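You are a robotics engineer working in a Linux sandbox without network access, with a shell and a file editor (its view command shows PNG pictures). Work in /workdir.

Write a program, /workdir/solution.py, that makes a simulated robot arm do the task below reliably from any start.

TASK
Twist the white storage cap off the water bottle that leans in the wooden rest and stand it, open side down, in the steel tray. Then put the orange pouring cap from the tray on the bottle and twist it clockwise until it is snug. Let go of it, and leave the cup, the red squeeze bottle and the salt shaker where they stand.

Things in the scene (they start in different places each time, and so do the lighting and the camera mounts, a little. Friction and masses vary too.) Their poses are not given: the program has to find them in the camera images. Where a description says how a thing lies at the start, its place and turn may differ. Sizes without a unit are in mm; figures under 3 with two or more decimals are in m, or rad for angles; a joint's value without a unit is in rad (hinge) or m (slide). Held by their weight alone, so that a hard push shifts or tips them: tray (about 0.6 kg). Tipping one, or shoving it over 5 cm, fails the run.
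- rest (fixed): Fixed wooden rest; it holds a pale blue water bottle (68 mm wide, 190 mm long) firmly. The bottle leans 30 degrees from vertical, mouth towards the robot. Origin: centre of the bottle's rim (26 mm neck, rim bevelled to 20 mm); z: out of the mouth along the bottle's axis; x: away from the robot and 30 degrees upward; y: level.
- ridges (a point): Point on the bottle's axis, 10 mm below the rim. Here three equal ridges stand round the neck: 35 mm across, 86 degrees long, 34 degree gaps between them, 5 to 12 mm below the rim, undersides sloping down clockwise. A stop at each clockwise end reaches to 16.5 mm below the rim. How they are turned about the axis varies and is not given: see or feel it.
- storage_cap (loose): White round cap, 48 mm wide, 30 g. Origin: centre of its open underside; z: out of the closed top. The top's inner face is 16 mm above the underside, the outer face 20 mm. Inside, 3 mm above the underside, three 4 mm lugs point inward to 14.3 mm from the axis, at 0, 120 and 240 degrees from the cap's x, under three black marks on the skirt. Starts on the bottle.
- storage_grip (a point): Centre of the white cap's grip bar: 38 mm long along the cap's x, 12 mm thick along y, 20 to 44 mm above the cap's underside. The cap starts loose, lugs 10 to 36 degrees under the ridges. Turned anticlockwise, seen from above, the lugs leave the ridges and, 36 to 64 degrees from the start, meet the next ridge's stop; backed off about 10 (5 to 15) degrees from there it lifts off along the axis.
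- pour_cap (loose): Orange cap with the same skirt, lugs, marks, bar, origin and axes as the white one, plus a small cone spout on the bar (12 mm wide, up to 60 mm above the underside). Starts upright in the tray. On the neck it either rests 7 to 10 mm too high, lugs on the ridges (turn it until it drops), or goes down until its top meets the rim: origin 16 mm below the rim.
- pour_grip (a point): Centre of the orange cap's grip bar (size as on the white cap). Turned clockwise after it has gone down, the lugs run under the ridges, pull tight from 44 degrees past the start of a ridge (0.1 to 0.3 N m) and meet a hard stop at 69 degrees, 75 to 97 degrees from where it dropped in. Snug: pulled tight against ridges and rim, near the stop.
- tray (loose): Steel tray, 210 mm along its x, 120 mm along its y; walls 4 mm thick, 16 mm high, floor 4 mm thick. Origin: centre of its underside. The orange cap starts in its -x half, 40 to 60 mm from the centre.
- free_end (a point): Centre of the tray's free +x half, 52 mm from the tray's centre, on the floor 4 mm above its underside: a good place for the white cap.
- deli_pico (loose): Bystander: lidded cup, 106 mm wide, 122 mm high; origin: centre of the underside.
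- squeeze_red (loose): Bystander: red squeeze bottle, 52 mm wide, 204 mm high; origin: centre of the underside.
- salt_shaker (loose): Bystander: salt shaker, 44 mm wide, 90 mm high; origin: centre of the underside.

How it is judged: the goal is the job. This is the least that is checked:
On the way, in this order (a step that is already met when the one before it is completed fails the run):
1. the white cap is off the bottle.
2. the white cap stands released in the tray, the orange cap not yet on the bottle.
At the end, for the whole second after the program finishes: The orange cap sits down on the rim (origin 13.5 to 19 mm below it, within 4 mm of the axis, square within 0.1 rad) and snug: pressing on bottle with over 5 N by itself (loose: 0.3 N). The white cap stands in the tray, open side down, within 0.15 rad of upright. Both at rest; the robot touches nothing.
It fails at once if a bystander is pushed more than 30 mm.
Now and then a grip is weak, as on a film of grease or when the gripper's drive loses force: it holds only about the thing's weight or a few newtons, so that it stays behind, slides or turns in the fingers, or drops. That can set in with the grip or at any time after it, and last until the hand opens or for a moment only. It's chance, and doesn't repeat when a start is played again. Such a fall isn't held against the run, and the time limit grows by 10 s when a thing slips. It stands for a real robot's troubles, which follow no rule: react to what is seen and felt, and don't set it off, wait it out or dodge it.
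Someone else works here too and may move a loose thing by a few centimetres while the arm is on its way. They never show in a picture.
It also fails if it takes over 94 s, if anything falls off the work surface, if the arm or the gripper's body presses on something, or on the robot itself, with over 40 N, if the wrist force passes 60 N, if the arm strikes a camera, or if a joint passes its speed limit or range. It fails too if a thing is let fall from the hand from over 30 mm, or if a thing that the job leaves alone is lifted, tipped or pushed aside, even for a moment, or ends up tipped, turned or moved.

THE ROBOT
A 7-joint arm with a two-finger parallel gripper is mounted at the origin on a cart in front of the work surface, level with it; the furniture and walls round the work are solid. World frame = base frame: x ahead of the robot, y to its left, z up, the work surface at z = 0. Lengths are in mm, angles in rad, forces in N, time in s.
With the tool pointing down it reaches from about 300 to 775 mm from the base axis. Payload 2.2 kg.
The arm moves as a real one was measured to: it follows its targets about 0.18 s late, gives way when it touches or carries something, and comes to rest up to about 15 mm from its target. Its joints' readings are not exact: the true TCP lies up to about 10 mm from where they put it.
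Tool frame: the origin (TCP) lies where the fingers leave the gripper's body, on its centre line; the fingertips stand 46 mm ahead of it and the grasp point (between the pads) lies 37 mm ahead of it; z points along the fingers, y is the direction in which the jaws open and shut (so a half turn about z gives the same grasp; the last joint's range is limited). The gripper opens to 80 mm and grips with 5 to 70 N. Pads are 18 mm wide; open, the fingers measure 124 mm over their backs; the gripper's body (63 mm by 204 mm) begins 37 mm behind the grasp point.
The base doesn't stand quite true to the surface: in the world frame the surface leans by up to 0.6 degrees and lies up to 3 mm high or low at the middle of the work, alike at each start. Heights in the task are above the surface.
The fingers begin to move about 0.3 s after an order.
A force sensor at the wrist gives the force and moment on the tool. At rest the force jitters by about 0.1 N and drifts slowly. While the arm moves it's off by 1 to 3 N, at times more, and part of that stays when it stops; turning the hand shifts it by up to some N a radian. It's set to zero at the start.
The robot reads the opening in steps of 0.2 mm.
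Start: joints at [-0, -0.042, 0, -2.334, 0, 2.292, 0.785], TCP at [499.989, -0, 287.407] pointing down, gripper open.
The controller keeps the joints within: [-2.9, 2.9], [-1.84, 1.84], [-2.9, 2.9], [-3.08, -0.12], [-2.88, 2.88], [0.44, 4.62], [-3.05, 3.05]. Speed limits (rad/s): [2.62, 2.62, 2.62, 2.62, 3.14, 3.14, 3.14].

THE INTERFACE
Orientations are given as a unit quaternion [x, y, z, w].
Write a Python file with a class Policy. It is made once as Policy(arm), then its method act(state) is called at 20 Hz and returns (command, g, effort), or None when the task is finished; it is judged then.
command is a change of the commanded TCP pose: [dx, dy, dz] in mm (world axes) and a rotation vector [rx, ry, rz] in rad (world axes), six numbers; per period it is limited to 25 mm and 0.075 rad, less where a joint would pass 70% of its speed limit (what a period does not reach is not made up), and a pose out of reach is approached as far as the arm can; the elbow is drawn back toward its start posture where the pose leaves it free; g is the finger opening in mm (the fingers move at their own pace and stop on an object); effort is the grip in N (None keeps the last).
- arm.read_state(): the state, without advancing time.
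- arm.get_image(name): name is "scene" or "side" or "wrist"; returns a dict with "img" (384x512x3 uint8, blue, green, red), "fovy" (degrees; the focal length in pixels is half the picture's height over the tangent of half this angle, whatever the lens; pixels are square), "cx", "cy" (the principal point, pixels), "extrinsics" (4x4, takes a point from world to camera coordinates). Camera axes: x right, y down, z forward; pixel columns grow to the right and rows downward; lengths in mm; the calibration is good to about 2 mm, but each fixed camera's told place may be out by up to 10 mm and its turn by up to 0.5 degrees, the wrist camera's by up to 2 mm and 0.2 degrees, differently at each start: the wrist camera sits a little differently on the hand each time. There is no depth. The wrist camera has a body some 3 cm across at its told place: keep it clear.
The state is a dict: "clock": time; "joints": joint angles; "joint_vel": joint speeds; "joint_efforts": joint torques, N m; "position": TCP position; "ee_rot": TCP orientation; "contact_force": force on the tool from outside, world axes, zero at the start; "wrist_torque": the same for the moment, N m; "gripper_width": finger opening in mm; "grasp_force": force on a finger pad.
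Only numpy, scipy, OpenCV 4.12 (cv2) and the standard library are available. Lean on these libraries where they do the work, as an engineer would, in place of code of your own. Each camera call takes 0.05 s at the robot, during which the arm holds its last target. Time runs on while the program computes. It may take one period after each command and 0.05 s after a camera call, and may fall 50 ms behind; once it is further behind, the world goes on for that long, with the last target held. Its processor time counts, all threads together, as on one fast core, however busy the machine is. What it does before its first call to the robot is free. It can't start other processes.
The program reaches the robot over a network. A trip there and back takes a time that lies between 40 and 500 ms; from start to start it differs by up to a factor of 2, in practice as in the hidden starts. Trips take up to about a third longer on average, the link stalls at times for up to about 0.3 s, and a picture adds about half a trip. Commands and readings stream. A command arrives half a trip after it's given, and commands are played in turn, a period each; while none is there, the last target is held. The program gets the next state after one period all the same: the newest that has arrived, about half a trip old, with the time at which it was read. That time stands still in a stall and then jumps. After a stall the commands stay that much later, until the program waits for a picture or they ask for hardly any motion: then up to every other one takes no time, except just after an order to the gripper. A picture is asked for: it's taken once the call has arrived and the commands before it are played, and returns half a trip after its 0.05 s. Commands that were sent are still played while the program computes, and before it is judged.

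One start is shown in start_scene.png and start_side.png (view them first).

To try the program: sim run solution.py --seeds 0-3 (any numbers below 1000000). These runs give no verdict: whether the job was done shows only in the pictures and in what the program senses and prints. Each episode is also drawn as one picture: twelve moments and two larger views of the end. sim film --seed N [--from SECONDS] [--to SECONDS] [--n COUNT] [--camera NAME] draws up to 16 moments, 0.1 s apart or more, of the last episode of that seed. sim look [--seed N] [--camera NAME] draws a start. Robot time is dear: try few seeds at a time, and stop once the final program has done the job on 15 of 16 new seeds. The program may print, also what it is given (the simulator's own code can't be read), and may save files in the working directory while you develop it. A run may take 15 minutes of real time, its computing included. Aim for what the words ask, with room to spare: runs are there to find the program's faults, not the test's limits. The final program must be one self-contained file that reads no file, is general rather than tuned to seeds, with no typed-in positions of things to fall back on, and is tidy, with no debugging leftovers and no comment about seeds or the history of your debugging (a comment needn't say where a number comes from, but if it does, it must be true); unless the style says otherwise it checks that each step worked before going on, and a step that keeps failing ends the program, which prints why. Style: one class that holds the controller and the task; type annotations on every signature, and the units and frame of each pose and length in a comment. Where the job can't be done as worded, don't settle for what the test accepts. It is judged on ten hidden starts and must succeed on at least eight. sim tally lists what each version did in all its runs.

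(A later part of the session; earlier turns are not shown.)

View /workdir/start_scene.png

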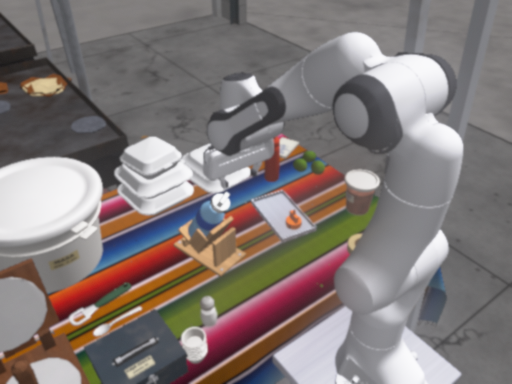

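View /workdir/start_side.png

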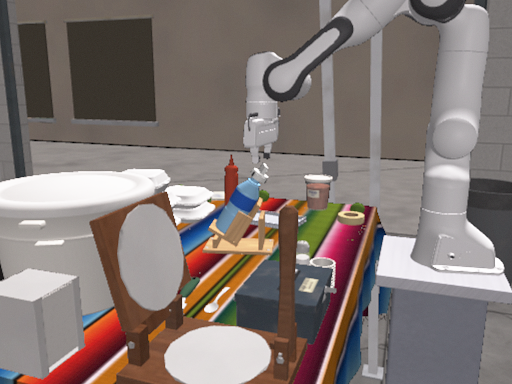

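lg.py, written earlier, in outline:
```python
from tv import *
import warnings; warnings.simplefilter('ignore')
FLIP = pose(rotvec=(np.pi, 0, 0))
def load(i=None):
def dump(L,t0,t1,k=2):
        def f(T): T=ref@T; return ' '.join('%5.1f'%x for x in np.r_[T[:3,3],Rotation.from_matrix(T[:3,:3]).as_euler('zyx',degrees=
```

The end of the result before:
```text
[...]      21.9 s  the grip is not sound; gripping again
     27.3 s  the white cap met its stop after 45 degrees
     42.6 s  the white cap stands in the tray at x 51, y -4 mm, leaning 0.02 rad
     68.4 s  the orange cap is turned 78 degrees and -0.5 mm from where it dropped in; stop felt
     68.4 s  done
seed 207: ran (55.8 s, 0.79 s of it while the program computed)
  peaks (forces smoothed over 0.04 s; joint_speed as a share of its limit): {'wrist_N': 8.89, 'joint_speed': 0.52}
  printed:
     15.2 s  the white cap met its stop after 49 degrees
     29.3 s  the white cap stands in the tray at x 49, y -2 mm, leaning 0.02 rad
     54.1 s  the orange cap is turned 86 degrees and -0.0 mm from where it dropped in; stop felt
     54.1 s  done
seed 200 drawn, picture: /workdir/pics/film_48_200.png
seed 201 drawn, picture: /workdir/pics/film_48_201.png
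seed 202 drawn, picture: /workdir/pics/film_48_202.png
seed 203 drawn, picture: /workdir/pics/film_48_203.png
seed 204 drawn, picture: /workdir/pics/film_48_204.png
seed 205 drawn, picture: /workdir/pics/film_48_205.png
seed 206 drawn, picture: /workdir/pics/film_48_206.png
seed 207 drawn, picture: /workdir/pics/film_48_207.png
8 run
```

```bash
cd /workdir && sim film --seed 206 --from 14 --to 31 --n 16 --camera wrist; sim film --seed 206 --from 55 --to 70 --n 16 --camera wrist
```

```bash
cd /workdir && sim run solution.py --seeds 208-215
```

```text
picture: /workdir/pics/part_6_206.png
picture: /workdir/pics/part_7_206.png
```

```text
seed 208: ran (63.47 s, 1.56 s of it while the program computed)
  peaks (forces smoothed over 0.04 s; joint_speed as a share of its limit): {'wrist_N': 13.17, 'joint_speed': 0.53}
  printed:
     15.6 s  the grip is not sound; gripping again
     21.1 s  the white cap met its stop after 48 degrees
     35.9 s  the white cap stands in the tray at x 48, y -3 mm, leaning 0.02 rad
     61.8 s  the orange cap is turned 86 degrees and -0.0 mm from where it dropped in; stop felt
     61.8 s  done
seed 209: ran (53.58 s, 0.78 s of it while the program computed)
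  peaks (forces smoothed over 0.04 s; joint_speed as a share of its limit): {'wrist_N': 10.69, 'joint_speed': 0.58}
  printed:
     14.3 s  the white cap met its stop after 39 degrees
     27.9 s  the white cap stands in the tray at x 47, y -3 mm, leaning 0.02 rad
     51.9 s  the orange cap is turned 86 degrees and -0.1 mm from where it dropped in; stop felt
     51.9 s  done
seed 210: ran (55.53 s, 0.67 s of it while the program computed)
  peaks (forces smoothed over 0.04 s; joint_speed as a share of its limit): {'wrist_N': 16.53, 'joint_speed': 0.63}
  printed:
     14.0 s  the white cap met its stop after 39 degrees
     28.5 s  the white cap stands in the tray at x 48, y -2 mm, leaning 0.02 rad
     54.0 s  the orange cap is turned 86 degrees and +0.8 mm from where it dropped in; stop felt
     54.0 s  done
seed 211: ran (57.29 s, 0.82 s of it while the program computed)
  peaks (forces smoothed over 0.04 s; joint_speed as a share of its limit): {'wrist_N': 10.8, 'joint_speed': 0.63}
  printed:
     16.1 s  the white cap met its stop after 59 degrees
     29.8 s  the white cap stands in the tray at x 46, y -2 mm, leaning 0.02 rad
     55.7 s  the orange cap is turned 86 degrees and -0.5 mm from where it dropped in; stop felt
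     55.7 s  done
seed 212: ran (53.16 s, 1.2 s of it while the program computed)
  peaks (forces smoothed over 0.04 s; joint_speed as a share of its limit): {'wrist_N': 10.88, 'joint_speed': 0.61}
  printed:
     13.8 s  the white cap met its stop after 38 degrees
     26.6 s  the white cap stands in the tray at x 43, y -2 mm, leaning 0.02 rad
     51.4 s  the orange cap is turned 86 degrees and -0.2 mm from where it dropped in; stop felt
     51.4 s  done
seed 213: ran (62.58 s, 0.88 s of it while the program computed)
  peaks (forces smoothed over 0.04 s; joint_speed as a share of its limit): {'wrist_N': 10.99, 'joint_speed': 0.44}
  printed:
     16.9 s  the grip is not sound; gripping again
     22.4 s  the white cap met its stop after 51 degrees
     36.0 s  the white cap stands in the tray at x 45, y -3 mm, leaning 0.02 rad
     60.9 s  the orange cap is turned 87 degrees and +1.0 mm from where it dropped in; stop felt
     60.9 s  done
seed 214: ran (63.33 s, 1.57 s of it while the program computed)
  peaks (forces smoothed over 0.04 s; joint_speed as a share of its limit): {'wrist_N': 7.98, 'joint_speed': 0.43}
  printed:
     14.9 s  the grip is not sound; gripping again
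     22.3 s  the white cap met its stop after 64 degrees
     37.3 s  the white cap stands in the tray at x 43, y -3 mm, leaning 0.01 rad
     61.6 s  the orange cap is turned 86 degrees and -0.4 mm from where it dropped in; stop felt
     61.6 s  done
seed 215: ran (55.15 s, 1.25 s of it while the program computed)
  peaks (forces smoothed over 0.04 s; joint_speed as a share of its limit): {'wrist_N': 11.8, 'joint_speed': 0.57}
  printed:
     15.6 s  the white cap met its stop after 57 degrees
     28.7 s  the white cap stands in the tray at x 48, y 0 mm, leaning 0.02 rad
     52.9 s  the orange cap is turned 87 degrees and -0.5 mm from where it dropped in; stop felt
     52.9 s  done
seed 208 drawn, picture: /workdir/pics/film_56_208.png
seed 209 drawn, picture: /workdir/pics/film_56_209.png
seed 210 drawn, picture: /workdir/pics/film_56_210.png
seed 211 drawn, picture: /workdir/pics/film_56_211.png
seed 212 drawn, picture: /workdir/pics/film_56_212.png
seed 213 drawn, picture: /workdir/pics/film_56_213.png
seed 214 drawn, picture: /workdir/pics/film_56_214.png
seed 215 drawn, picture: /workdir/pics/film_56_215.png
8 run
```

View /workdir/pics/part_6_206.png

View /workdir/pics/part_7_206.png

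```bash
cd /workdir && sim tally; python3 - <<'E'
import cv2,glob,numpy as np
fs=sorted(glob.glob('pics/film_48_2*.png')+glob.glob('pics/film_56_2*.png'))
T=[]
for f in fs:
    im=cv2.imread(f); 
    side=im[675+130:675+330,600+190:600+450]; 
    s0=im[0:225,0:300][60:180,60:240]; s1=im[450:675,900:1200][60:180,60:240]
    t=np.hstack([cv2.resize(side,(312,240)),np.vstack([s0,s1])])
    cv2.putText(t,f[-7:-4],(5,20),0,.7,(0,255,255),2);T.append(t)
cv2.imwrite('pics/ends.png',np.vstack([np.hstack(T[i:i+4]) for i in range(0,16,4)]))
E
```

View /workdir/pics/ends.png

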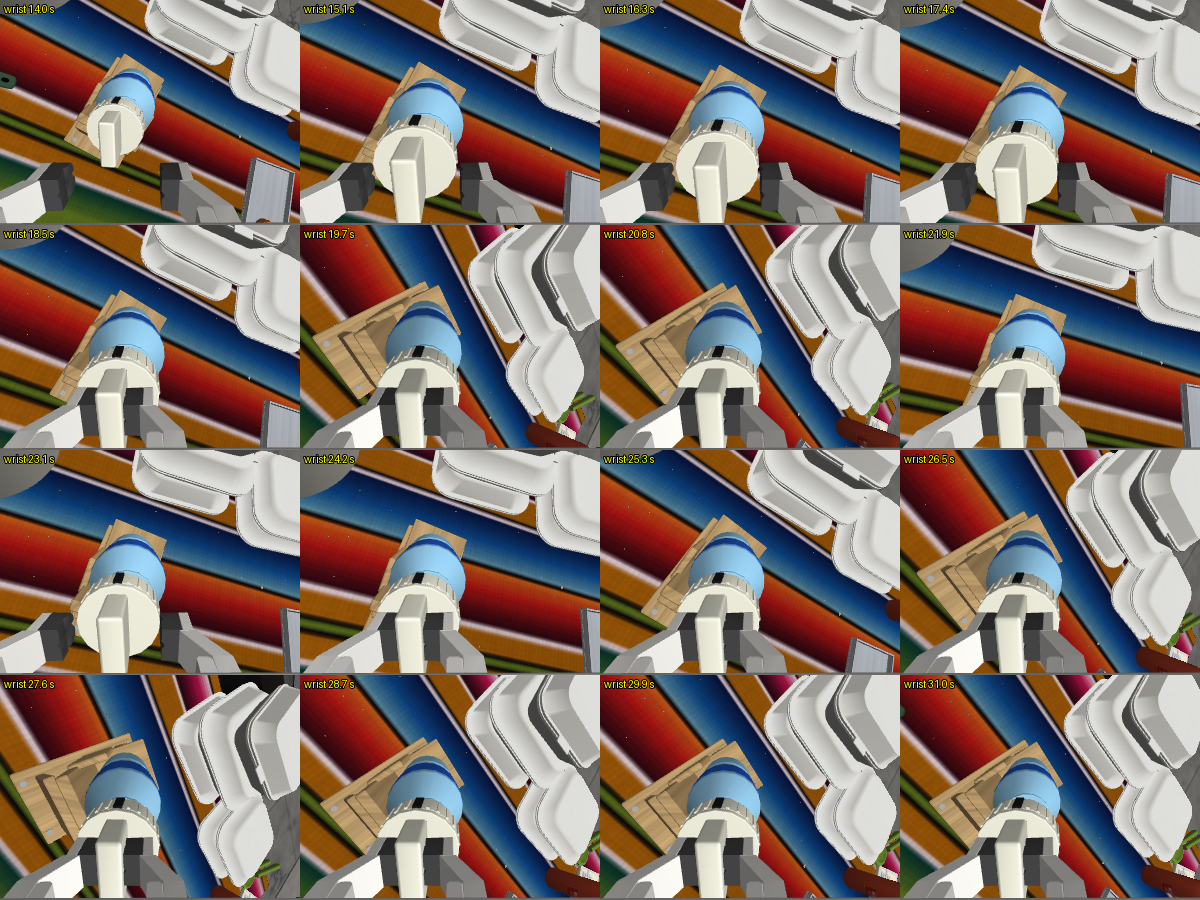

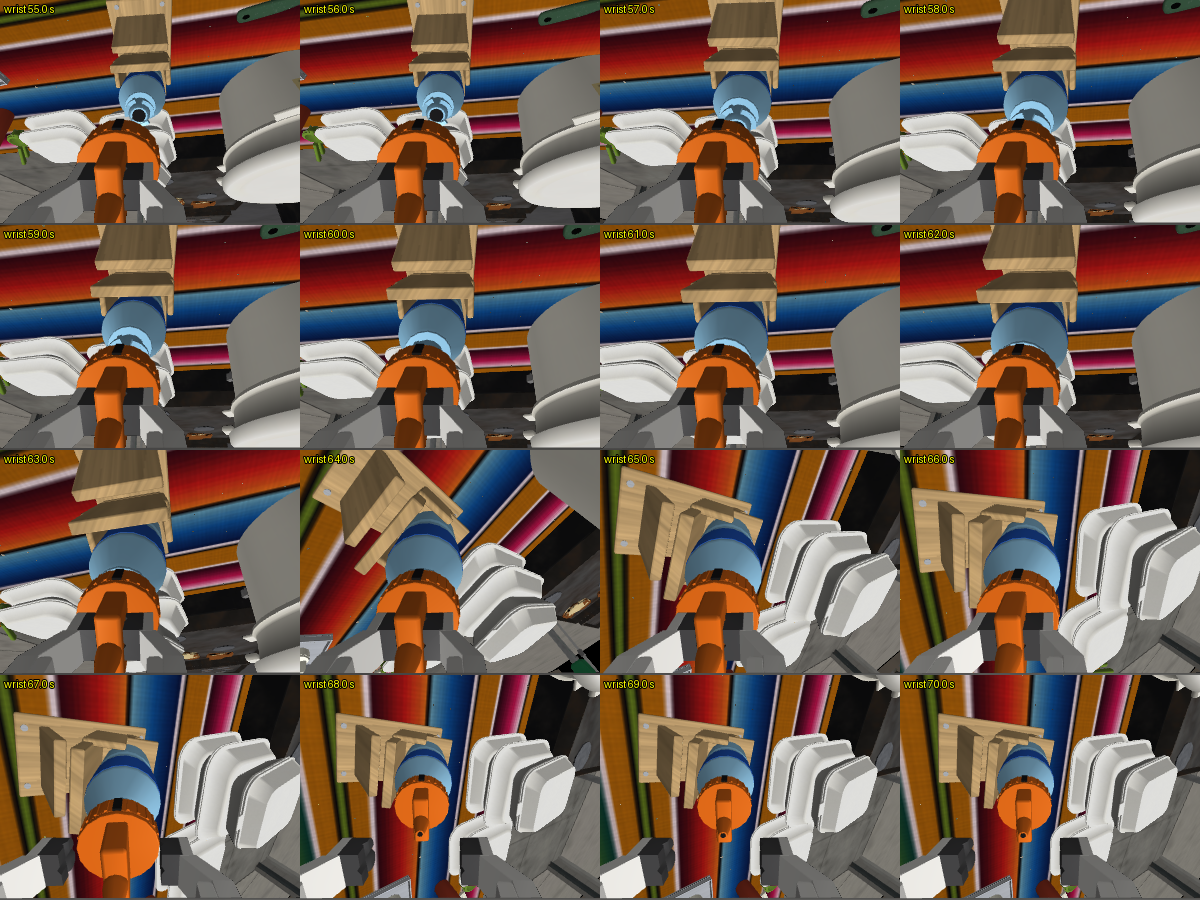

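```text
versions 1-6: 7 runs
version 7, dev.py: 4 runs, on seeds 1-4; peak wrist force 12 N, highest fall 0 mm, largest shift of a thing to be left alone 0 mm
version 8, dev.py: 8 runs, on seeds 5-12; peak wrist force 12 N, highest fall 0 mm, largest shift of a thing to be left alone 0 mm
version 9, dev.py: 4 runs, on seeds 7-8,11,20; peak wrist force 12 N, highest fall 0 mm, largest shift of a thing to be left alone 0 mm
version 10, fa.py: 1 runs, on seeds 21; peak wrist force 9 N, highest fall 0 mm, largest shift of a thing to be left alone 0 mm
version 11, fb.py: 1 runs, on seeds 22; peak wrist force 3 N, highest fall 493 mm, largest shift of a thing to be left alone 0 mm
version 12, fc.py: 1 runs, on seeds 8; peak wrist force 11 N, highest fall 0 mm, largest shift of a thing to be left alone 0 mm
version 13, fd.py: 1 runs, on seeds 0; peak wrist force 10 N, highest fall 0 mm, largest shift of a thing to be left alone 0 mm
version 14, fa.py: 1 runs, on seeds 23; peak wrist force 8 N, highest fall 0 mm, largest shift of a thing to be left alone 0 mm
version 15, fb.py: 1 runs, on seeds 22; peak wrist force 23 N, highest fall 0 mm, largest shift of a thing to be left alone 0 mm
version 16, solution.py: 10 runs, on seeds 100-109; peak wrist force 24 N, highest fall 0 mm, largest shift of a thing to be left alone 0 mm
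version 17, dev.py: 1 runs, on seeds 106; peak wrist force 24 N, highest fall 0 mm, largest shift of a thing to be left alone 0 mm
version 18, solution.py as it stands: 16 runs, on seeds 200-215; peak wrist force 16 N, highest fall 0 mm, largest shift of a thing to be left alone 0 mm
```

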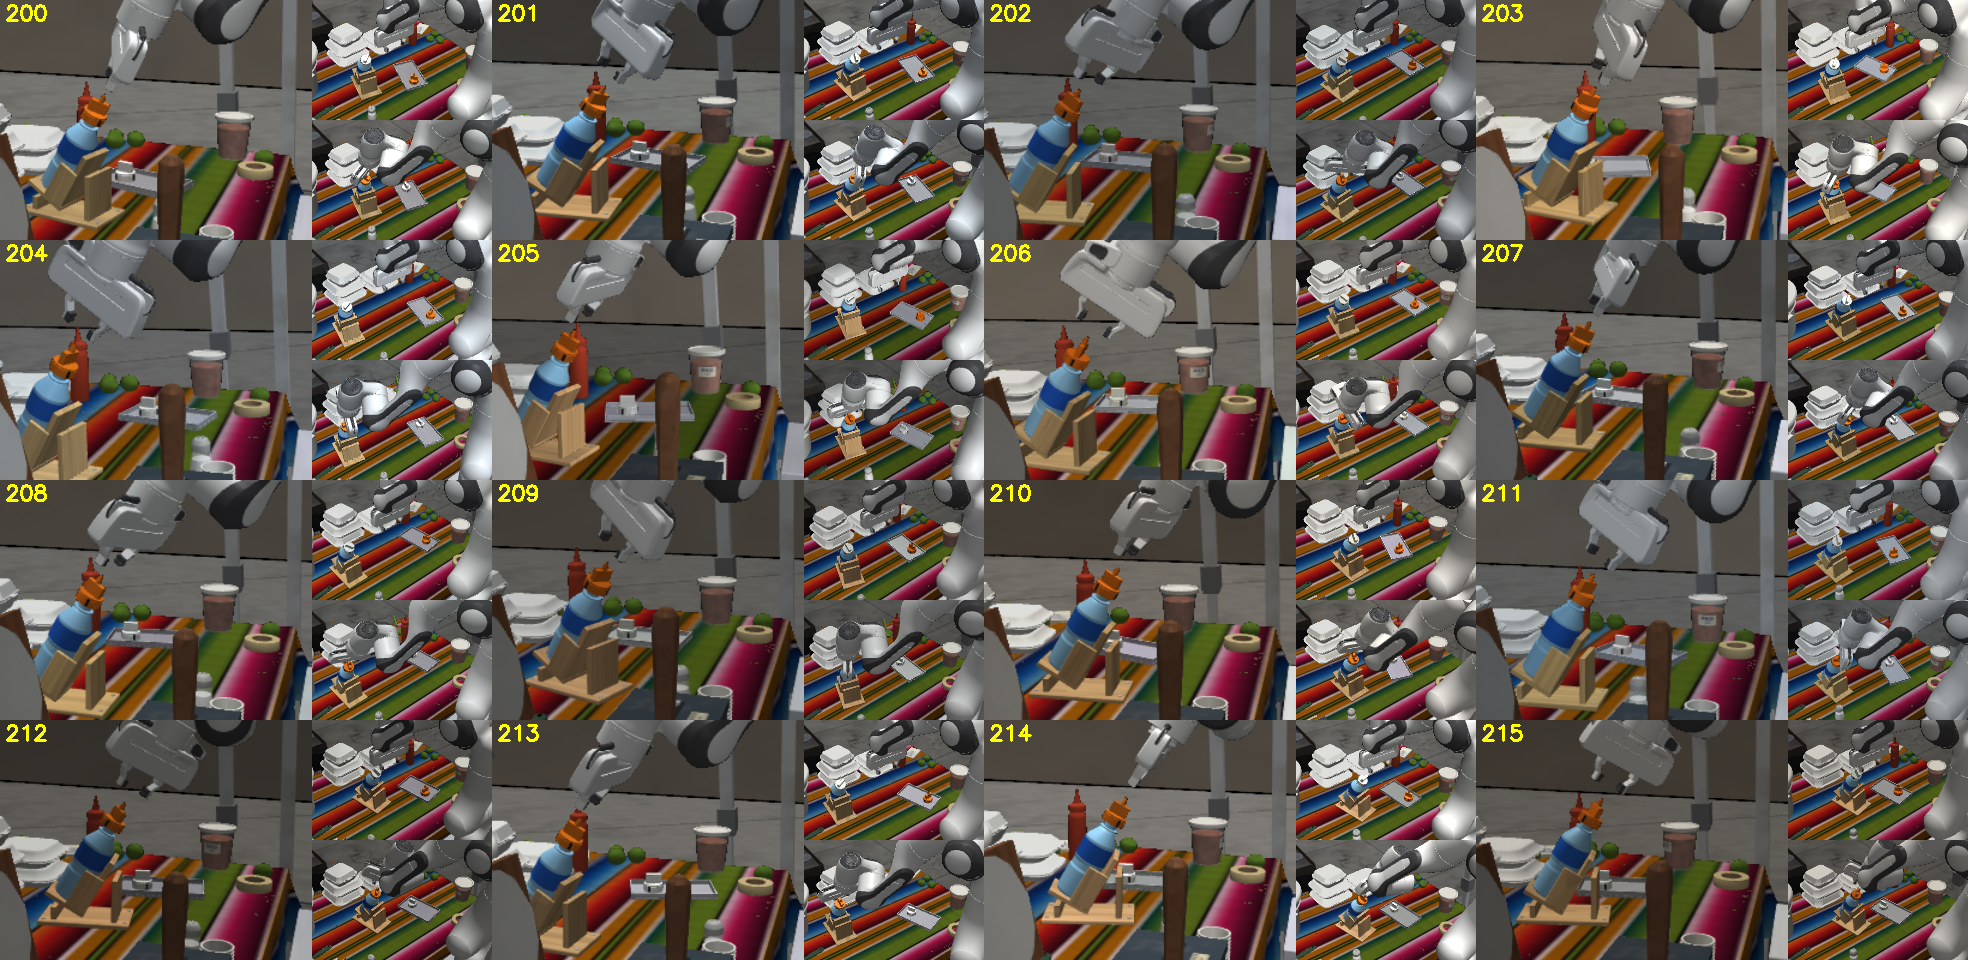

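```bash
cd /workdir && cat solution.py devtail.py > dev.py && sim run dev.py --seeds 206 && python3 lg.py -1 | tr ' ' '\n' | grep -E "twist|tighten|seat|unscrew" | tr '\n' ' '
```

```text
seed 206: ran (61.97 s, 1.44 s of it while the program computed)
  peaks (forces smoothed over 0.04 s; joint_speed as a share of its limit): {'wrist_N': 7.68, 'joint_speed': 0.61}
  printed:
    log 218003_27
     19.4 s  the white cap met its stop after 38 degrees
     34.9 s  the white cap stands in the tray at x 50, y -3 mm, leaning 0.02 rad
     60.2 s  the orange cap is turned 76 degrees and -0.2 mm from where it dropped in; stop felt
     60.2 s  done
seed 206 drawn, picture: /workdir/pics/film_57_206.png
1 run
17.2:stow_white/pick_up/unscrew/twist 19.4:stow_white/pick_up/unscrew/move 20.0:stow_white/pick_up/unscrew/rest/wait 20.2:stow_white/pick_up/unscrew/rest 43.3:fit_orange/seat/travel/move 47.1:fit_orange/seat/settle/rest/wait 47.4:fit_orange/seat/settle/rest 47.8:fit_orange/seat/move 49.4:fit_orange/seat/settle/rest/wait 49.6:fit_orange/seat/settle/rest 50.2:fit_orange/seat/move 53.4:fit_orange/seat/rest/wait 53.7:fit_orange/seat/rest 53.9:fit_orange/tighten/twist 57.4:fit_orange/tighten/let_go/fingers/wait 58.0:fit_orange/tighten/let_go/fingers 58.5:fit_orange/tighten/let_go/move 59.4:fit_orange/tighten/rest/wait 59.6:fit_orange/tighten/rest
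```

```bash
cd /workdir && python3 lg.py 218003_27 53.5 59 2; echo; python3 lg.py 218003_27 17.2 20.5 2; echo; python3 - <<'E'
from lg import *
for i in ['218003_27','217545_32']:
    V,L=load(i)
    tw=[l for l in L if 'tighten/twist' in l[3]]
    print(i,tw[0][0]['joints'].round(2) if hasattr(tw[0][0]['joints'],'round') else tw[0][0]['joints'],np.round(tw[-1][0]['joints'],2))
t=tw[0][0]['clock']; dump(L,t,t+5,3)
E
```

```text
53.51 g[ -0.0  -0.0] h[ -0.7  -0.2   5.4   0.0   0.0  -0.0] b[-7.0 -3.6 -2.7 -0.6] F[ -0.2   1.3   4.3] M[ 0.24 -1.09  0.05] w11.7 60 it_orange/seat/rest/wait
53.62 g[ -0.0  -0.0] h[ -0.7  -0.2   5.4   0.0   0.0  -0.0] b[-7.0 -3.6 -2.7 -0.6] F[ -0.2   1.2   4.3] M[ 0.22 -1.11  0.04] w11.7 60 it_orange/seat/rest/wait
53.72 g[ -0.0  -0.0] h[ -0.6  -0.2   5.4   0.0   0.1   0.0] b[-7.0 -3.6 -2.7 -0.6] F[  0.0   1.2   4.7] M[ 0.22 -1.13  0.05] w11.7 60 fit_orange/seat/rest
53.82 g[ -0.0  -0.0] h[ -0.6  -0.2   5.4   0.0   0.1  -0.0] b[-7.0 -3.7 -2.7 -0.6] F[  0.1   1.4   5.1] M[ 0.25 -1.15  0.05] w11.7 60 fit_orange/seat/rest
54.25 g[  2.4  -4.0] h[ -0.7  -0.3   5.4   0.0   0.1   0.0] b[-6.1 -2.4  0.7 -0.7] F[  0.2   1.3   5.5] M[ 0.27 -1.15  0.05] w11.7 60 fit_orange/tighten/twist
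54.37 g[  2.4  -8.0] h[ -0.7  -0.3   5.4   0.0   0.1   0.0] b[-6.0 -2.1  1.4 -0.6] F[  0.1   1.4   5.6] M[ 0.28 -1.16  0.05] w11.7 60 fit_orange/tighten/twist
54.47 g[  2.4 -12.0] h[ -0.7  -0.3   5.4   0.1   0.1  -0.1] b[-6.1 -2.0  1.6 -0.5] F[  0.1   1.4   5.7] M[ 0.31 -1.14  0.08] w11.7 60 fit_orange/tighten/twist
54.56 g[  2.4 -16.0] h[ -0.7  -0.4   5.5   0.0   0.1  -1.8] b[-6.3 -1.9  1.5 -0.5] F[ -0.9   1.6   3.9] M[ 0.25 -0.99  0.06] w11.7 60 fit_orange/tighten/twist
54.67 g[  2.4 -20.0] h[ -0.8  -0.5   5.5   0.1   0.1  -5.2] b[-6.4 -1.9  1.5 -0.5] F[ -1.2   1.4   3.5] M[ 0.26 -0.95  0.05] w11.7 60 fit_orange/tighten/twist
54.74 g[  2.4 -24.0] h[ -0.9  -0.5   5.4   0.1   0.2  -7.4] b[-6.5 -1.9  1.6 -0.5] F[ -1.4   2.0   3.9] M[ 0.30 -0.96  0.05] w11.7 60 fit_orange/tighten/twist
54.86 g[  2.4 -28.0] h[ -1.0  -0.7   5.4   0.3   0.2 -11.6] b[-6.5 -1.8  1.8 -0.5] F[ -0.8   1.3   6.2] M[ 0.35 -1.00  0.05] w11.7 60 fit_orange/tighten/twist
54.97 g[  2.4 -32.0] h[ -1.2  -0.9   5.4   0.5   0.3 -15.7] b[-6.4 -1.7  2.1 -0.5] F[ -0.7   1.5   5.5] M[ 0.34 -1.01  0.05] w11.7 60 fit_orange/tighten/twist
55.06 g[  2.4 -36.0] h[ -1.3  -1.0   5.4   0.6   0.3 -19.3] b[-6.4 -1.7  2.4 -0.5] F[ -0.1   1.5   5.6] M[ 0.32 -1.02  0.04] w11.7 60 fit_orange/tighten/twist
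55.17 g[  2.4 -40.0] h[ -1.3  -1.2   5.4   0.8   0.4 -23.4] b[-6.3 -1.6  2.6 -0.5] F[ -0.2   0.9   5.2] M[ 0.30 -1.01  0.03] w11.7 60 fit_orange/tighten/twist
55.27 g[  2.4 -44.0] h[ -1.4  -1.2   5.4   0.9   0.3 -27.4] b[-6.2 -1.6  2.8 -0.6] F[ -0.2   1.1   4.6] M[ 0.27 -1.02  0.03] w11.7 60 fit_orange/tighten/twist
55.37 g[  2.4 -48.0] h[ -1.5  -1.2   5.4   1.0   0.3 -31.4] b[-6.2 -1.6  2.9 -0.6] F[ -0.4   1.5   5.1] M[ 0.27 -1.08  0.05] w11.7 60 fit_orange/tighten/twist
55.47 g[  2.4 -52.0] h[ -1.6  -1.4   5.4   1.1   0.2 -35.3] b[-6.1 -1.6  2.9 -0.8] F[ -0.8   0.9   4.6] M[ 0.23 -1.18  0.07] w11.7 60 fit_orange/tighten/twist
55.57 g[  2.4 -56.0] h[ -1.6  -1.5   5.4   1.2   0.1 -39.3] b[-6.0 -1.7  3.0 -0.9] F[  0.7  -0.1   2.5] M[ 0.11 -1.34  0.10] w11.7 60 fit_orange/tighten/twist
55.66 g[  2.4 -60.0] h[ -1.7  -1.8   5.4   1.3  -0.1 -42.9] b[-5.9 -1.7  3.0 -1.0] F[  0.7  -0.1   0.1] M[-0.11 -1.40  0.14] w11.7 60 fit_orange/tighten/twist
55.76 g[  2.4 -64.0] h[ -1.9  -1.9   5.3   1.4  -0.2 -46.9] b[-5.9 -1.7  3.0 -1.1] F[  0.3   0.2  -0.9] M[-0.20 -1.27  0.20] w11.7 60 fit_orange/tighten/twist
55.87 g[  2.4 -66.6] h[ -2.0  -2.2   5.2   1.4  -0.5 -51.3] b[-5.9 -1.8  2.8 -1.1] F[ -0.6  -0.5  -1.7] M[-0.53 -1.18  0.17] w11.7 60 fit_orange/tighten/twist
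55.97 g[  2.4 -67.8] h[ -2.1  -2.4   5.1   1.5  -0.7 -55.3] b[-5.8 -1.8  2.5 -1.0] F[  1.4  -0.1   0.6] M[-0.08 -1.79  0.30] w11.7 60 fit_orange/tighten/twist
56.08 g[  2.4 -69.0] h[ -2.2  -2.8   5.1   1.5  -0.9 -59.6] b[-5.8 -1.8  2.3 -1.0] F[  1.3   0.7   0.4] M[-0.11 -1.80  0.32] w11.7 60 fit_orange/tighten/twist
56.16 g[  2.4 -70.2] h[ -2.2  -2.7   5.0   1.5  -1.0 -62.6] b[-5.7 -1.8  2.1 -1.0] F[ -0.0   0.4   3.0] M[-0.20 -1.35  0.24] w11.7 60 fit_orange/tighten/twist
56.27 g[  2.4 -71.4] h[ -2.3  -2.9   5.0   1.5  -1.1 -65.2] b[-5.7 -1.8  2.0 -0.9] F[ -0.2  -0.1  -1.3] M[-0.38 -1.57  0.19] w11.7 60 fit_orange/tighten/twist
56.37 g[  2.4 -72.6] h[ -2.2  -3.0   4.9   1.5  -1.2 -66.8] b[-5.7 -1.8  1.9 -0.9] F[ -1.4  -0.9  -0.4] M[-0.46 -1.62  0.19] w11.7 60 fit_orange/tighten/twist
56.47 g[  2.4 -73.8] h[ -2.3  -3.1   4.9   1.5  -1.2 -68.0] b[-5.7 -1.8  1.9 -0.9] F[  0.3   0.1   0.9] M[-0.28 -2.05  0.27] w11.7 61 fit_orange/tighten/twist
56.49 g[  2.4 -74.4] h[ -2.3  -3.1   4.9   1.5  -1.2 -68.3] b[-5.7 -1.8  1.9 -0.9] F[  0.4   0.6   2.5] M[-0.19 -2.14  0.29] w11.7 61 fit_orange/tighten/twist
56.64 g[  2.4 -75.6] h[ -2.3  -3.1   4.9   1.5  -1.2 -69.8] b[-5.7 -1.8  1.9 -0.9] F[  0.0   0.5   1.6] M[-0.24 -1.97  0.41] w11.7 61 fit_orange/tighten/twist
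56.77 g[  2.4 -76.8] h[ -2.3  -3.2   4.9   1.5  -1.2 -71.0] b[-5.7 -1.8  1.9 -0.9] F[ -0.5  -0.1   0.6] M[-0.46 -1.79  0.48] w11.7 61 fit_orange/tighten/twist
56.87 g[  2.4 -78.0] h[ -2.4  -3.1   4.9   1.5  -1.3 -72.0] b[-5.7 -1.8  1.9 -0.9] F[ -0.3   1.1   1.6] M[-0.21 -1.87  0.12] w11.7 61 fit_orange/tighten/twist
56.98 g[  2.4 -79.1] h[ -2.5  -2.9   4.8   1.5  -1.3 -73.3] b[-5.7 -1.8  2.0 -0.9] F[  0.7   2.1   7.0] M[ 0.17 -2.26  0.12] w11.7 61 fit_orange/tighten/twist
57.06 g[  2.4 -80.3] h[ -2.6  -2.8   4.8   1.5  -1.4 -74.2] b[-5.7 -1.8  2.0 -0.9] F[ -0.2   2.0   7.1] M[ 0.07 -2.13  0.18] w11.7 61 fit_orange/tighten/twist
57.15 g[  2.4 -81.5] h[ -2.7  -2.8   4.8   1.5  -1.4 -75.1] b[-5.7 -1.8  2.0 -0.9] F[ -0.9   1.2   4.0] M[-0.21 -1.80  0.27] w11.7 61 fit_orange/tighten/twist
57.23 g[  2.4 -82.7] h[ -2.7  -2.9   4.8   1.5  -1.4 -75.9] b[-5.7 -1.8  2.0 -1.0] F[ -2.4  -0.1   2.6] M[-0.44 -1.52  0.36] w11.7 61 fit_orange/tighten/twist
57.33 g[  2.4 -83.9] h[ -2.8  -2.9   4.8   1.5  -1.4 -76.9] b[-5.7 -1.8  2.0 -1.0] F[ -3.0  -0.6   1.4] M[-0.58 -1.47  0.50] w11.7 61 fit_orange/tighten/twist
57.47 g[  4.8 -77.7] h[ -2.9  -2.9   4.8   1.5  -1.5 -78.1] b[-5.8 -1.8  1.8 -0.3] F[ -2.9  -1.1   0.1] M[-0.69 -1.40  0.69] w11.7 61 hten/let_go/fingers/wait
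57.58 g[  4.8 -77.7] h[ -3.1  -2.9   4.8   1.5  -1.5 -79.0] b[-5.8 -1.8  1.7 -0.1] F[ -3.3  -1.0  -0.7] M[-0.70 -1.31  0.85] w11.7 62 hten/let_go/fingers/wait
57.67 g[  4.8 -77.7] h[ -3.3  -2.9   4.8   1.5  -1.5 -79.8] b[-5.8 -1.8  1.7 -0.0] F[ -3.1   0.4   6.3] M[-0.21 -1.27  0.73] w11.7 61 hten/let_go/fingers/wait
57.77 g[  4.8 -77.7] h[ -3.6  -3.0   5.0   1.5  -1.5 -80.5] b[-5.8 -1.8  1.7 -0.0] F[  0.1   3.7   1.8] M[ 0.53 -1.28  0.28] w11.7 60 hten/let_go/fingers/wait
57.86 g[  4.8 -77.7] h[ -3.7  -2.8   5.0   1.5  -1.5 -79.9] b[-5.8 -1.8  1.7 -0.0] F[  0.1   2.0   1.8] M[ 0.24 -1.52  0.03] w11.7 60 hten/let_go/fingers/wait
57.96 g[  4.8 -77.7] h[ -3.7  -2.7   5.0   1.6  -1.5 -79.4] b[-5.8 -1.8  1.7 -0.0] F[ -0.2   2.2   0.3] M[ 0.32 -0.99  0.01] w12.4  1 e/tighten/let_go/fingers
58.06 g[  4.8 -77.7] h[ -3.5  -3.3   5.1   1.5  -1.5 -79.3] b[-5.8 -1.8  1.7 -0.0] F[ -0.2   1.0  -0.1] M[-0.02 -0.92 -0.01] w20.2  0 e/tighten/let_go/fingers
58.16 g[  4.8 -77.7] h[ -3.1  -4.4   5.5   1.4  -1.4 -79.1] b[-5.8 -1.8  1.7 -0.0] F[ -0.5   0.8  -0.3] M[-0.05 -0.89 -0.02] w29.8  0 e/tighten/let_go/fingers
58.27 g[  4.8 -77.7] h[ -2.9  -5.0   5.7   1.4  -1.4 -79.1] b[-5.8 -1.8  1.7 -0.0] F[ -0.6   0.0  -0.3] M[-0.05 -0.90 -0.02] w41.4  0 e/tighten/let_go/fingers
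58.37 g[  4.8 -77.7] h[ -2.9  -5.0   5.7   1.4  -1.4 -79.1] b[-5.8 -1.8  1.7 -0.0] F[ -0.6   0.3   0.1] M[-0.04 -0.90 -0.02] w46.9  0 e/tighten/let_go/fingers
58.47 g[  4.8 -77.7] h[ -3.0  -4.9   5.7   1.4  -1.4 -79.1] b[-5.8 -1.8  1.7 -0.0] F[ -0.5   0.1  -0.0] M[-0.03 -0.90 -0.02] w47.9  0 e/tighten/let_go/fingers
58.58 g[  5.4 -77.7] h[ -3.0  -4.7   5.6   1.4  -1.4 -79.1] b[-5.4 -0.3  3.3  0.7] F[ -0.4   0.1  -0.3] M[-0.05 -0.91 -0.03] w48.1  0 ange/tighten/let_go/move
58.67 g[  9.3 -77.7] h[ -3.0  -4.7   5.6   1.4  -1.4 -79.1] b[-5.0  0.7  5.2  0.5] F[ -0.3   0.3  -0.1] M[-0.05 -0.90 -0.02] w48.1  0 ange/tighten/let_go/move
58.77 g[ 18.4 -77.7] h[ -3.0  -4.7   5.6   1.4  -1.4 -79.1] b[-4.6  0.4  5.9  0.5] F[ -0.5   0.2  -0.2] M[-0.05 -0.91 -0.02] w48.1  0 ange/tighten/let_go/move
58.88 g[ 32.0 -77.7] h[ -3.0  -4.7   5.6   1.4  -1.4 -78.9] b[-4.5  0.2  6.1  0.5] F[ -0.1   0.3  -0.0] M[-0.05 -0.90 -0.02] w48.1  0 ange/tighten/let_go/move
58.96 g[ 46.8 -77.7] h[ -3.1  -4.5   5.5   1.4  -1.4 -78.6] b[-4.5  0.2  6.2  0.5] F[ -0.4   0.2  -0.1] M[-0.04 -0.90 -0.02] w48.1  0 ange/tighten/let_go/move

17.22 g[ -0.0   0.0] h[  0.0  -0.0  -0.0  -0.0  -0.0  -2.0] b[ 6.0 -1.5 -1.0  0.5] F[  0.0  -0.1  -0.1] M[ 0.53  0.75 -0.01] w11.7 60 te/pick_up/unscrew/twist
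17.60 g[  0.0   4.0] h[  0.0   0.0  -0.0  -0.0   0.0  -2.0] b[ 5.3 -1.7  0.7  0.7] F[  0.1  -0.3  -0.0] M[ 0.53  0.75 -0.01] w11.7 60 te/pick_up/unscrew/twist
17.70 g[  0.0   8.0] h[ -0.0  -0.0  -0.0  -0.0   0.0  -2.0] b[ 5.2 -1.8  1.1  0.7] F[  0.1  -0.1   0.1] M[ 0.53  0.75 -0.01] w11.7 60 te/pick_up/unscrew/twist
17.81 g[  0.0  12.0] h[  0.1   0.1   0.0  -0.0  -0.0  -1.0] b[ 5.2 -1.8  1.1  0.8] F[  0.7  -0.5   0.1] M[ 0.54  0.77 -0.04] w11.7 60 te/pick_up/unscrew/twist
17.90 g[  0.0  16.0] h[  0.1   0.3   0.1  -0.0  -0.0   1.5] b[ 5.2 -1.8  1.1  0.8] F[  0.4   0.3  -0.1] M[ 0.54  0.78 -0.03] w11.7 60 te/pick_up/unscrew/twist
17.98 g[  0.0  20.0] h[  0.1   0.3   0.1  -0.0  -0.0   4.4] b[ 5.2 -1.8  1.0  0.9] F[ -0.2   0.7  -0.1] M[ 0.55  0.80 -0.01] w11.7 60 te/pick_up/unscrew/twist
18.09 g[  0.0  24.0] h[  0.1   0.2   0.0  -0.0  -0.0   8.4] b[ 5.3 -1.7  1.0  0.9] F[  0.7   0.5   0.4] M[ 0.55  0.77 -0.02] w11.7 60 te/pick_up/unscrew/twist
18.20 g[  0.0  28.0] h[  0.1   0.2   0.0  -0.0  -0.0  12.6] b[ 5.3 -1.7  0.9  0.9] F[  0.9   0.3   0.2] M[ 0.55  0.77 -0.02] w11.7 60 te/pick_up/unscrew/twist
18.27 g[  0.0  29.2] h[  0.1   0.2   0.0  -0.0  -0.0  15.6] b[ 5.3 -1.7  0.9  0.9] F[  1.2  -0.5  -0.9] M[ 0.55  0.78 -0.02] w11.7 60 te/pick_up/unscrew/twist
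18.40 g[  0.0  30.4] h[  0.0   0.2   0.0  -0.0  -0.0  20.6] b[ 5.3 -1.7  1.0  0.9] F[ -0.3   0.5  -0.8] M[ 0.54  0.80 -0.02] w11.7 60 te/pick_up/unscrew/twist
18.50 g[  0.0  31.6] h[  0.0   0.1   0.0  -0.0  -0.0  24.5] b[ 5.2 -1.7  1.1  0.9] F[  0.5  -0.6   0.3] M[ 0.55  0.79  0.00] w11.7 60 te/pick_up/unscrew/twist
18.61 g[  0.0  32.8] h[  0.0   0.1  -0.0  -0.0   0.0  27.4] b[ 5.2 -1.7  1.1  0.8] F[ -0.0  -0.1  -0.0] M[ 0.54  0.78 -0.01] w11.7 60 te/pick_up/unscrew/twist
18.70 g[  0.0  34.0] h[  0.0   0.1   0.0  -0.0  -0.0  29.0] b[ 5.2 -1.7  1.1  0.8] F[  0.5  -1.1  -0.4] M[ 0.40  0.62 -0.03] w11.7 60 te/pick_up/unscrew/twist
18.77 g[  0.0  35.2] h[  0.1  -0.1  -0.0  -0.0  -0.0  30.0] b[ 5.2 -1.7  1.1  0.8] F[  1.4  -0.5   0.1] M[ 0.40  0.54 -0.04] w11.7 60 te/pick_up/unscrew/twist
18.90 g[  0.0  36.4] h[  0.3  -0.3  -0.0  -0.1  -0.0  31.6] b[ 5.2 -1.7  1.1  0.8] F[  1.3  -0.7  -0.1] M[ 0.37  0.51 -0.03] w11.7 60 te/pick_up/unscrew/twist
19.00 g[  0.0  37.6] h[  0.4  -0.5   0.0  -0.1  -0.0  32.7] b[ 5.2 -1.7  1.1  0.8] F[  1.3  -0.7  -0.4] M[ 0.35  0.48 -0.03] w11.7 60 te/pick_up/unscrew/twist
19.08 g[  0.0  38.8] h[  0.6  -0.7   0.0  -0.1  -0.0  33.7] b[ 5.2 -1.7  1.1  0.8] F[  1.9  -0.7  -0.9] M[ 0.35  0.46 -0.03] w11.7 60 te/pick_up/unscrew/twist
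19.20 g[  0.0  40.0] h[  0.8  -0.9   0.0  -0.1  -0.1  35.0] b[ 5.2 -1.7  1.1  0.8] F[  1.3  -1.5  -1.3] M[ 0.39  0.43 -0.05] w11.7 60 te/pick_up/unscrew/twist
19.28 g[  0.0  41.2] h[  0.9  -0.9   0.1  -0.1  -0.1  36.0] b[ 5.2 -1.7  1.1  0.8] F[  2.1  -0.8  -1.1] M[ 0.41  0.34 -0.11] w11.7 60 te/pick_up/unscrew/twist
19.39 g[  0.0  42.4] h[  1.0  -0.9   0.1  -0.1  -0.1  37.1] b[ 5.2 -1.7  1.1  0.8] F[  1.6  -0.6  -1.5] M[ 0.42  0.37 -0.30] w11.7 60 te/pick_up/unscrew/twist
19.51 g[  0.0  41.7] h[  1.0  -0.8   0.1  -0.1  -0.1  38.1] b[ 5.2 -1.7  1.1  0.8] F[  1.5  -0.1  -1.8] M[ 0.47  0.39 -0.51] w11.7 60 ite/pick_up/unscrew/move
19.59 g[  0.0  38.4] h[  1.0  -0.8   0.1  -0.1  -0.1  38.8] b[ 5.1 -1.4  1.3 -0.1] F[  1.8  -0.1  -2.0] M[ 0.53  0.37 -0.68] w11.7 60 ite/pick_up/unscrew/move
19.69 g[  0.0  32.6] h[  1.0  -0.8   0.1  -0.1  -0.1  39.6] b[ 5.0 -1.2  1.5 -0.9] F[  1.3   0.1  -2.3] M[ 0.58  0.46 -0.84] w11.7 61 ite/pick_up/unscrew/move
19.80 g[  0.0  27.7] h[  1.1  -0.8   0.1  -0.1  -0.1  40.0] b[ 4.9 -1.2  1.7 -1.2] F[  0.5   0.2  -2.0] M[ 0.63  0.64 -0.88] w11.7 61 ite/pick_up/unscrew/move
19.88 g[  0.0  25.9] h[  1.2  -0.9   0.1  -0.0  -0.0  39.7] b[ 4.8 -1.1  1.7 -1.3] F[ -1.6   1.0   0.1] M[ 0.77  1.11 -0.75] w11.7 61 ite/pick_up/unscrew/move
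20.00 g[  0.0  25.8] h[  1.3  -1.0   0.1  -0.0   0.0  36.9] b[ 4.9 -1.1  1.7 -1.3] F[  0.3  -0.3  -0.2] M[ 0.53  0.85 -0.04] w11.7 60 ick_up/unscrew/rest/wait
20.07 g[  0.0  25.8] h[  1.3  -0.9   0.1  -0.0   0.0  33.9] b[ 4.9 -1.0  1.6 -1.2] F[ -0.1   0.5  -0.2] M[ 0.53  0.80 -0.01] w11.7 60 ick_up/unscrew/rest/wait
20.19 g[  0.0  25.8] h[  1.4  -0.4   0.3   0.0   0.0  29.3] b[ 5.0 -1.1  1.5 -1.2] F[  0.4  -0.4  -0.0] M[ 0.53  0.80 -0.04] w11.7 60 ick_up/unscrew/rest/wait
20.30 g[  0.0  25.8] h[  1.5  -0.1   0.4   0.0   0.0  27.1] b[ 5.1 -1.1  1.4 -1.1] F[  0.2   0.1  -0.1] M[ 0.54  0.79 -0.03] w11.7 60 ite/pick_up/unscrew/rest
20.40 g[  0.0  25.8] h[  1.5  -0.2   0.3   0.0   0.0  26.4] b[ 5.1 -1.1  1.4 -1.1] F[  0.0  -0.4  -0.6] M[ 0.54  0.79 -0.01] w11.7 60 ite/pick_up/unscrew/rest
20.50 g[  0.0  25.8] h[  1.4  -0.4   0.3   0.0   0.0  26.1] b[ 5.1 -1.1  1.4 -1.0] F[  0.0  -0.1  -0.5] M[ 0.53  0.79 -0.01] w11.7 60 ite/pick_up/unscrew/rest

218003_27 [ 0.07  0.02  0.19 -2.44 -1.35  2.88 -0.74] [ 0.22  0.02  0.06 -2.44 -1.24  2.85  0.51]
217545_32 [ 0.12 -0.01  0.01 -2.53 -0.73  3.02 -0.17] [ 0.13 -0.01  0.   -2.53 -0.64  3.02  1.27]
57.44 g[ -0.0   0.0] h[ -0.1   0.1   3.0  -0.0   0.0   2.0] b[ 0.4 -6.4  1.1 -0.8] F[ -0.4   1.9   4.0] M[ 1.06 -0.20 -0.01] w11.7 60 fit_orange/tighten/twist
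57.85 g[  0.0  -6.0] h[ -0.0   0.0   3.0  -0.0   0.0   2.0] b[ 0.3 -5.3  3.0 -0.9] F[ -0.3   2.0   4.1] M[ 1.06 -0.24 -0.01] w11.7 60 fit_orange/tighten/twist
58.00 g[  0.0 -12.0] h[ -0.1   0.0   3.0  -0.0   0.0   0.3] b[ 0.0 -5.2  3.3 -0.8] F[ -1.6   1.5   4.2] M[ 0.99 -0.04 -0.00] w11.7 60 fit_orange/tighten/twist
58.16 g[  0.0 -18.0] h[ -0.1   0.0   3.0  -0.0   0.0  -4.1] b[-0.1 -5.2  3.4 -0.8] F[ -0.5   0.8   4.6] M[ 1.02 -0.01  0.00] w11.7 60 fit_orange/tighten/twist
58.30 g[  0.0 -24.0] h[ -0.1   0.1   3.0  -0.0   0.0  -9.3] b[-0.2 -5.3  3.6 -0.8] F[ -0.9   2.5   5.2] M[ 1.02 -0.04  0.00] w11.7 60 fit_orange/tighten/twist
58.46 g[  0.0 -30.0] h[ -0.2  -0.1   3.0  -0.0  -0.0 -15.4] b[-0.2 -5.3  3.7 -0.8] F[ -0.4   1.3   4.7] M[ 1.02 -0.09 -0.01] w11.7 60 fit_orange/tighten/twist
58.58 g[  0.0 -36.0] h[ -0.4  -0.3   3.0   0.0  -0.0 -20.4] b[-0.2 -5.4  3.7 -0.8] F[ -0.2   2.7   3.6] M[ 1.05 -0.10  0.00] w11.7 60 fit_orange/tighten/twist
58.76 g[  0.0 -42.0] h[ -0.7  -0.7   3.0   0.0  -0.1 -27.3] b[-0.2 -5.3  3.8 -0.9] F[ -0.5   2.7   3.4] M[ 1.37 -0.08  0.01] w11.7 60 fit_orange/tighten/twist
58.85 g[  0.0 -46.0] h[ -0.9  -0.8   3.0   0.1  -0.1 -31.0] b[-0.1 -5.3  3.9 -1.1] F[ -1.0   4.2   6.1] M[ 1.55 -0.05  0.02] w11.7 60 fit_orange/tighten/twist
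58.85 g[  0.0 -46.0] h[ -0.9  -0.8   3.0   0.1  -0.1 -31.0] b[-0.1 -5.3  3.9 -1.1] F[ -1.0   4.2   6.1] M[ 1.55 -0.05  0.02] w11.7 60 fit_orange/tighten/twist
59.18 g[  0.0 -52.0] h[ -1.1  -1.3   3.0   0.2  -0.2 -42.2] b[ 0.1 -5.1  3.7 -1.2] F[ -0.8   4.5   6.7] M[ 1.71 -0.10  0.01] w11.7 60 fit_orange/tighten/twist
59.35 g[  0.0 -58.0] h[ -1.1  -1.4   3.0   0.3  -0.2 -44.5] b[ 0.1 -5.0  3.9 -1.2] F[ -0.8   5.6   8.2] M[ 1.87 -0.09  0.02] w11.7 60 fit_orange/tighten/twist
59.51 g[  0.0 -64.0] h[ -1.1  -1.6   3.0   0.3  -0.3 -46.5] b[-0.0 -5.0  4.2 -1.3] F[ -0.8   5.2   7.3] M[ 1.81 -0.17  0.04] w11.7 60 fit_orange/tighten/twist
59.65 g[  0.0 -65.8] h[ -0.9  -1.7   3.0   0.3  -0.4 -51.0] b[ 0.0 -4.9  4.2 -1.3] F[  0.6   4.3   5.9] M[ 1.62 -0.21  0.02] w11.7 60 fit_orange/tighten/twist
59.80 g[  0.0 -67.6] h[ -1.2  -1.8   2.9   0.4  -0.4 -56.7] b[ 0.1 -4.9  4.0 -1.3] F[ -1.7   5.1   7.9] M[ 1.81  0.09  0.09] w11.7 60 fit_orange/tighten/twist
59.96 g[  0.0 -69.4] h[ -1.6  -1.8   2.9   0.5  -0.4 -62.0] b[ 0.3 -4.8  3.8 -1.3] F[ -2.1   5.2   7.3] M[ 1.77  0.18  0.13] w11.7 60 fit_orange/tighten/twist
60.11 g[  0.0 -71.2] h[ -1.8  -1.8   2.9   0.5  -0.4 -64.8] b[ 0.3 -4.8  3.7 -1.3] F[ -0.8   4.9   7.8] M[ 1.72 -0.11  0.14] w11.7 60 fit_orange/tighten/twist
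60.25 g[  0.0 -73.0] h[ -1.8  -1.9   2.9   0.5  -0.5 -66.7] b[ 0.4 -4.8  3.7 -1.3] F[  0.4   4.6   6.3] M[ 1.55 -0.23  0.10] w11.7 60 fit_orange/tighten/twist
60.39 g[  0.0 -74.8] h[ -1.8  -2.0   2.9   0.5  -0.5 -68.4] b[ 0.4 -4.8  3.7 -1.3] F[ -0.2   3.3   4.1] M[ 1.29 -0.28  0.10] w11.7 60 fit_orange/tighten/twist
60.55 g[  0.0 -76.6] h[ -1.9  -2.1   2.9   0.5  -0.5 -70.4] b[ 0.4 -4.8  3.7 -1.3] F[  0.2   2.6   1.8] M[ 1.07 -0.27  0.15] w11.7 60 fit_orange/tighten/twist
60.71 g[  0.0 -78.4] h[ -1.9  -2.2   2.9   0.5  -0.5 -72.3] b[ 0.4 -4.8  3.7 -1.3] F[  0.4   2.0   0.3] M[ 0.95 -0.39  0.11] w11.7 60 fit_orange/tighten/twist
60.85 g[  0.0 -80.2] h[ -1.9  -2.2   2.9   0.5  -0.5 -73.9] b[ 0.4 -4.8  3.7 -1.3] F[  0.4   1.6  -0.9] M[ 0.86 -0.39  0.11] w11.7 60 fit_orange/tighten/twist
61.01 g[  0.0 -82.0] h[ -1.9  -2.3   2.9   0.5  -0.5 -75.8] b[ 0.4 -4.8  3.7 -1.3] F[  0.6   1.6  -0.9] M[ 0.80 -0.40  0.12] w11.7 60 fit_orange/tighten/twist
61.15 g[  0.0 -83.8] h[ -2.0  -2.3   2.9   0.5  -0.5 -77.5] b[ 0.4 -4.8  3.8 -1.3] F[ -1.1   3.7   3.3] M[ 1.35 -0.04  0.19] w11.7 60 fit_orange/tighten/twist
61.31 g[  0.0 -85.6] h[ -2.1  -2.1   2.9   0.6  -0.6 -79.2] b[ 0.4 -4.7  3.8 -1.3] F[ -3.0   5.1   7.6] M[ 1.71  0.39  0.24] w11.7 60 fit_orange/tighten/twist
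61.46 g[  0.0 -87.4] h[ -2.3  -1.9   2.9   0.6  -0.6 -81.0] b[ 0.4 -4.7  3.9 -1.3] F[ -2.5   5.0   7.9] M[ 1.75  0.46  0.30] w11.7 60 fit_orange/tighten/twist
61.61 g[  0.0 -89.2] h[ -2.4  -1.6   2.9   0.6  -0.6 -82.7] b[ 0.4 -4.6  3.9 -1.3] F[ -3.5   5.1   7.8] M[ 1.79  0.52  0.39] w11.7 60 fit_orange/tighten/twist
61.74 g[  0.0 -91.0] h[ -2.4  -1.2   2.9   0.6  -0.6 -84.1] b[ 0.4 -4.6  4.0 -1.3] F[ -1.7   5.4   8.4] M[ 1.83  0.09  0.50] w11.7 60 fit_orange/tighten/twist
61.91 g[  0.0 -92.8] h[ -2.2  -0.8   2.9   0.7  -0.6 -85.7] b[ 0.4 -4.5  4.0 -1.3] F[  0.2   6.0   8.7] M[ 2.03 -0.41  0.53] w11.7 60 fit_orange/tighten/twist
62.06 g[  2.9 -86.3] h[ -1.8  -0.4   2.9   0.7  -0.6 -87.2] b[ 0.1 -5.1  3.3 -0.3] F[ -0.6   5.6   8.2] M[ 1.82 -0.17  0.79] w11.7 60 hten/let_go/fingers/wait
62.21 g[  2.9 -86.3] h[ -1.8  -0.4   2.9   0.7  -0.6 -88.4] b[ 0.1 -5.2  3.2 -0.1] F[ -1.0   5.1   7.6] M[ 1.70 -0.14  1.04] w11.7 61 hten/let_go/fingers/wait
62.36 g[  2.9 -86.3] h[ -1.7  -0.4   2.9   0.7  -0.6 -88.5] b[ 0.1 -5.2  3.2 -0.1] F[ -1.3   5.6   6.2] M[ 1.68 -0.04  0.89] w11.7 61 hten/let_go/fingers/wait
```

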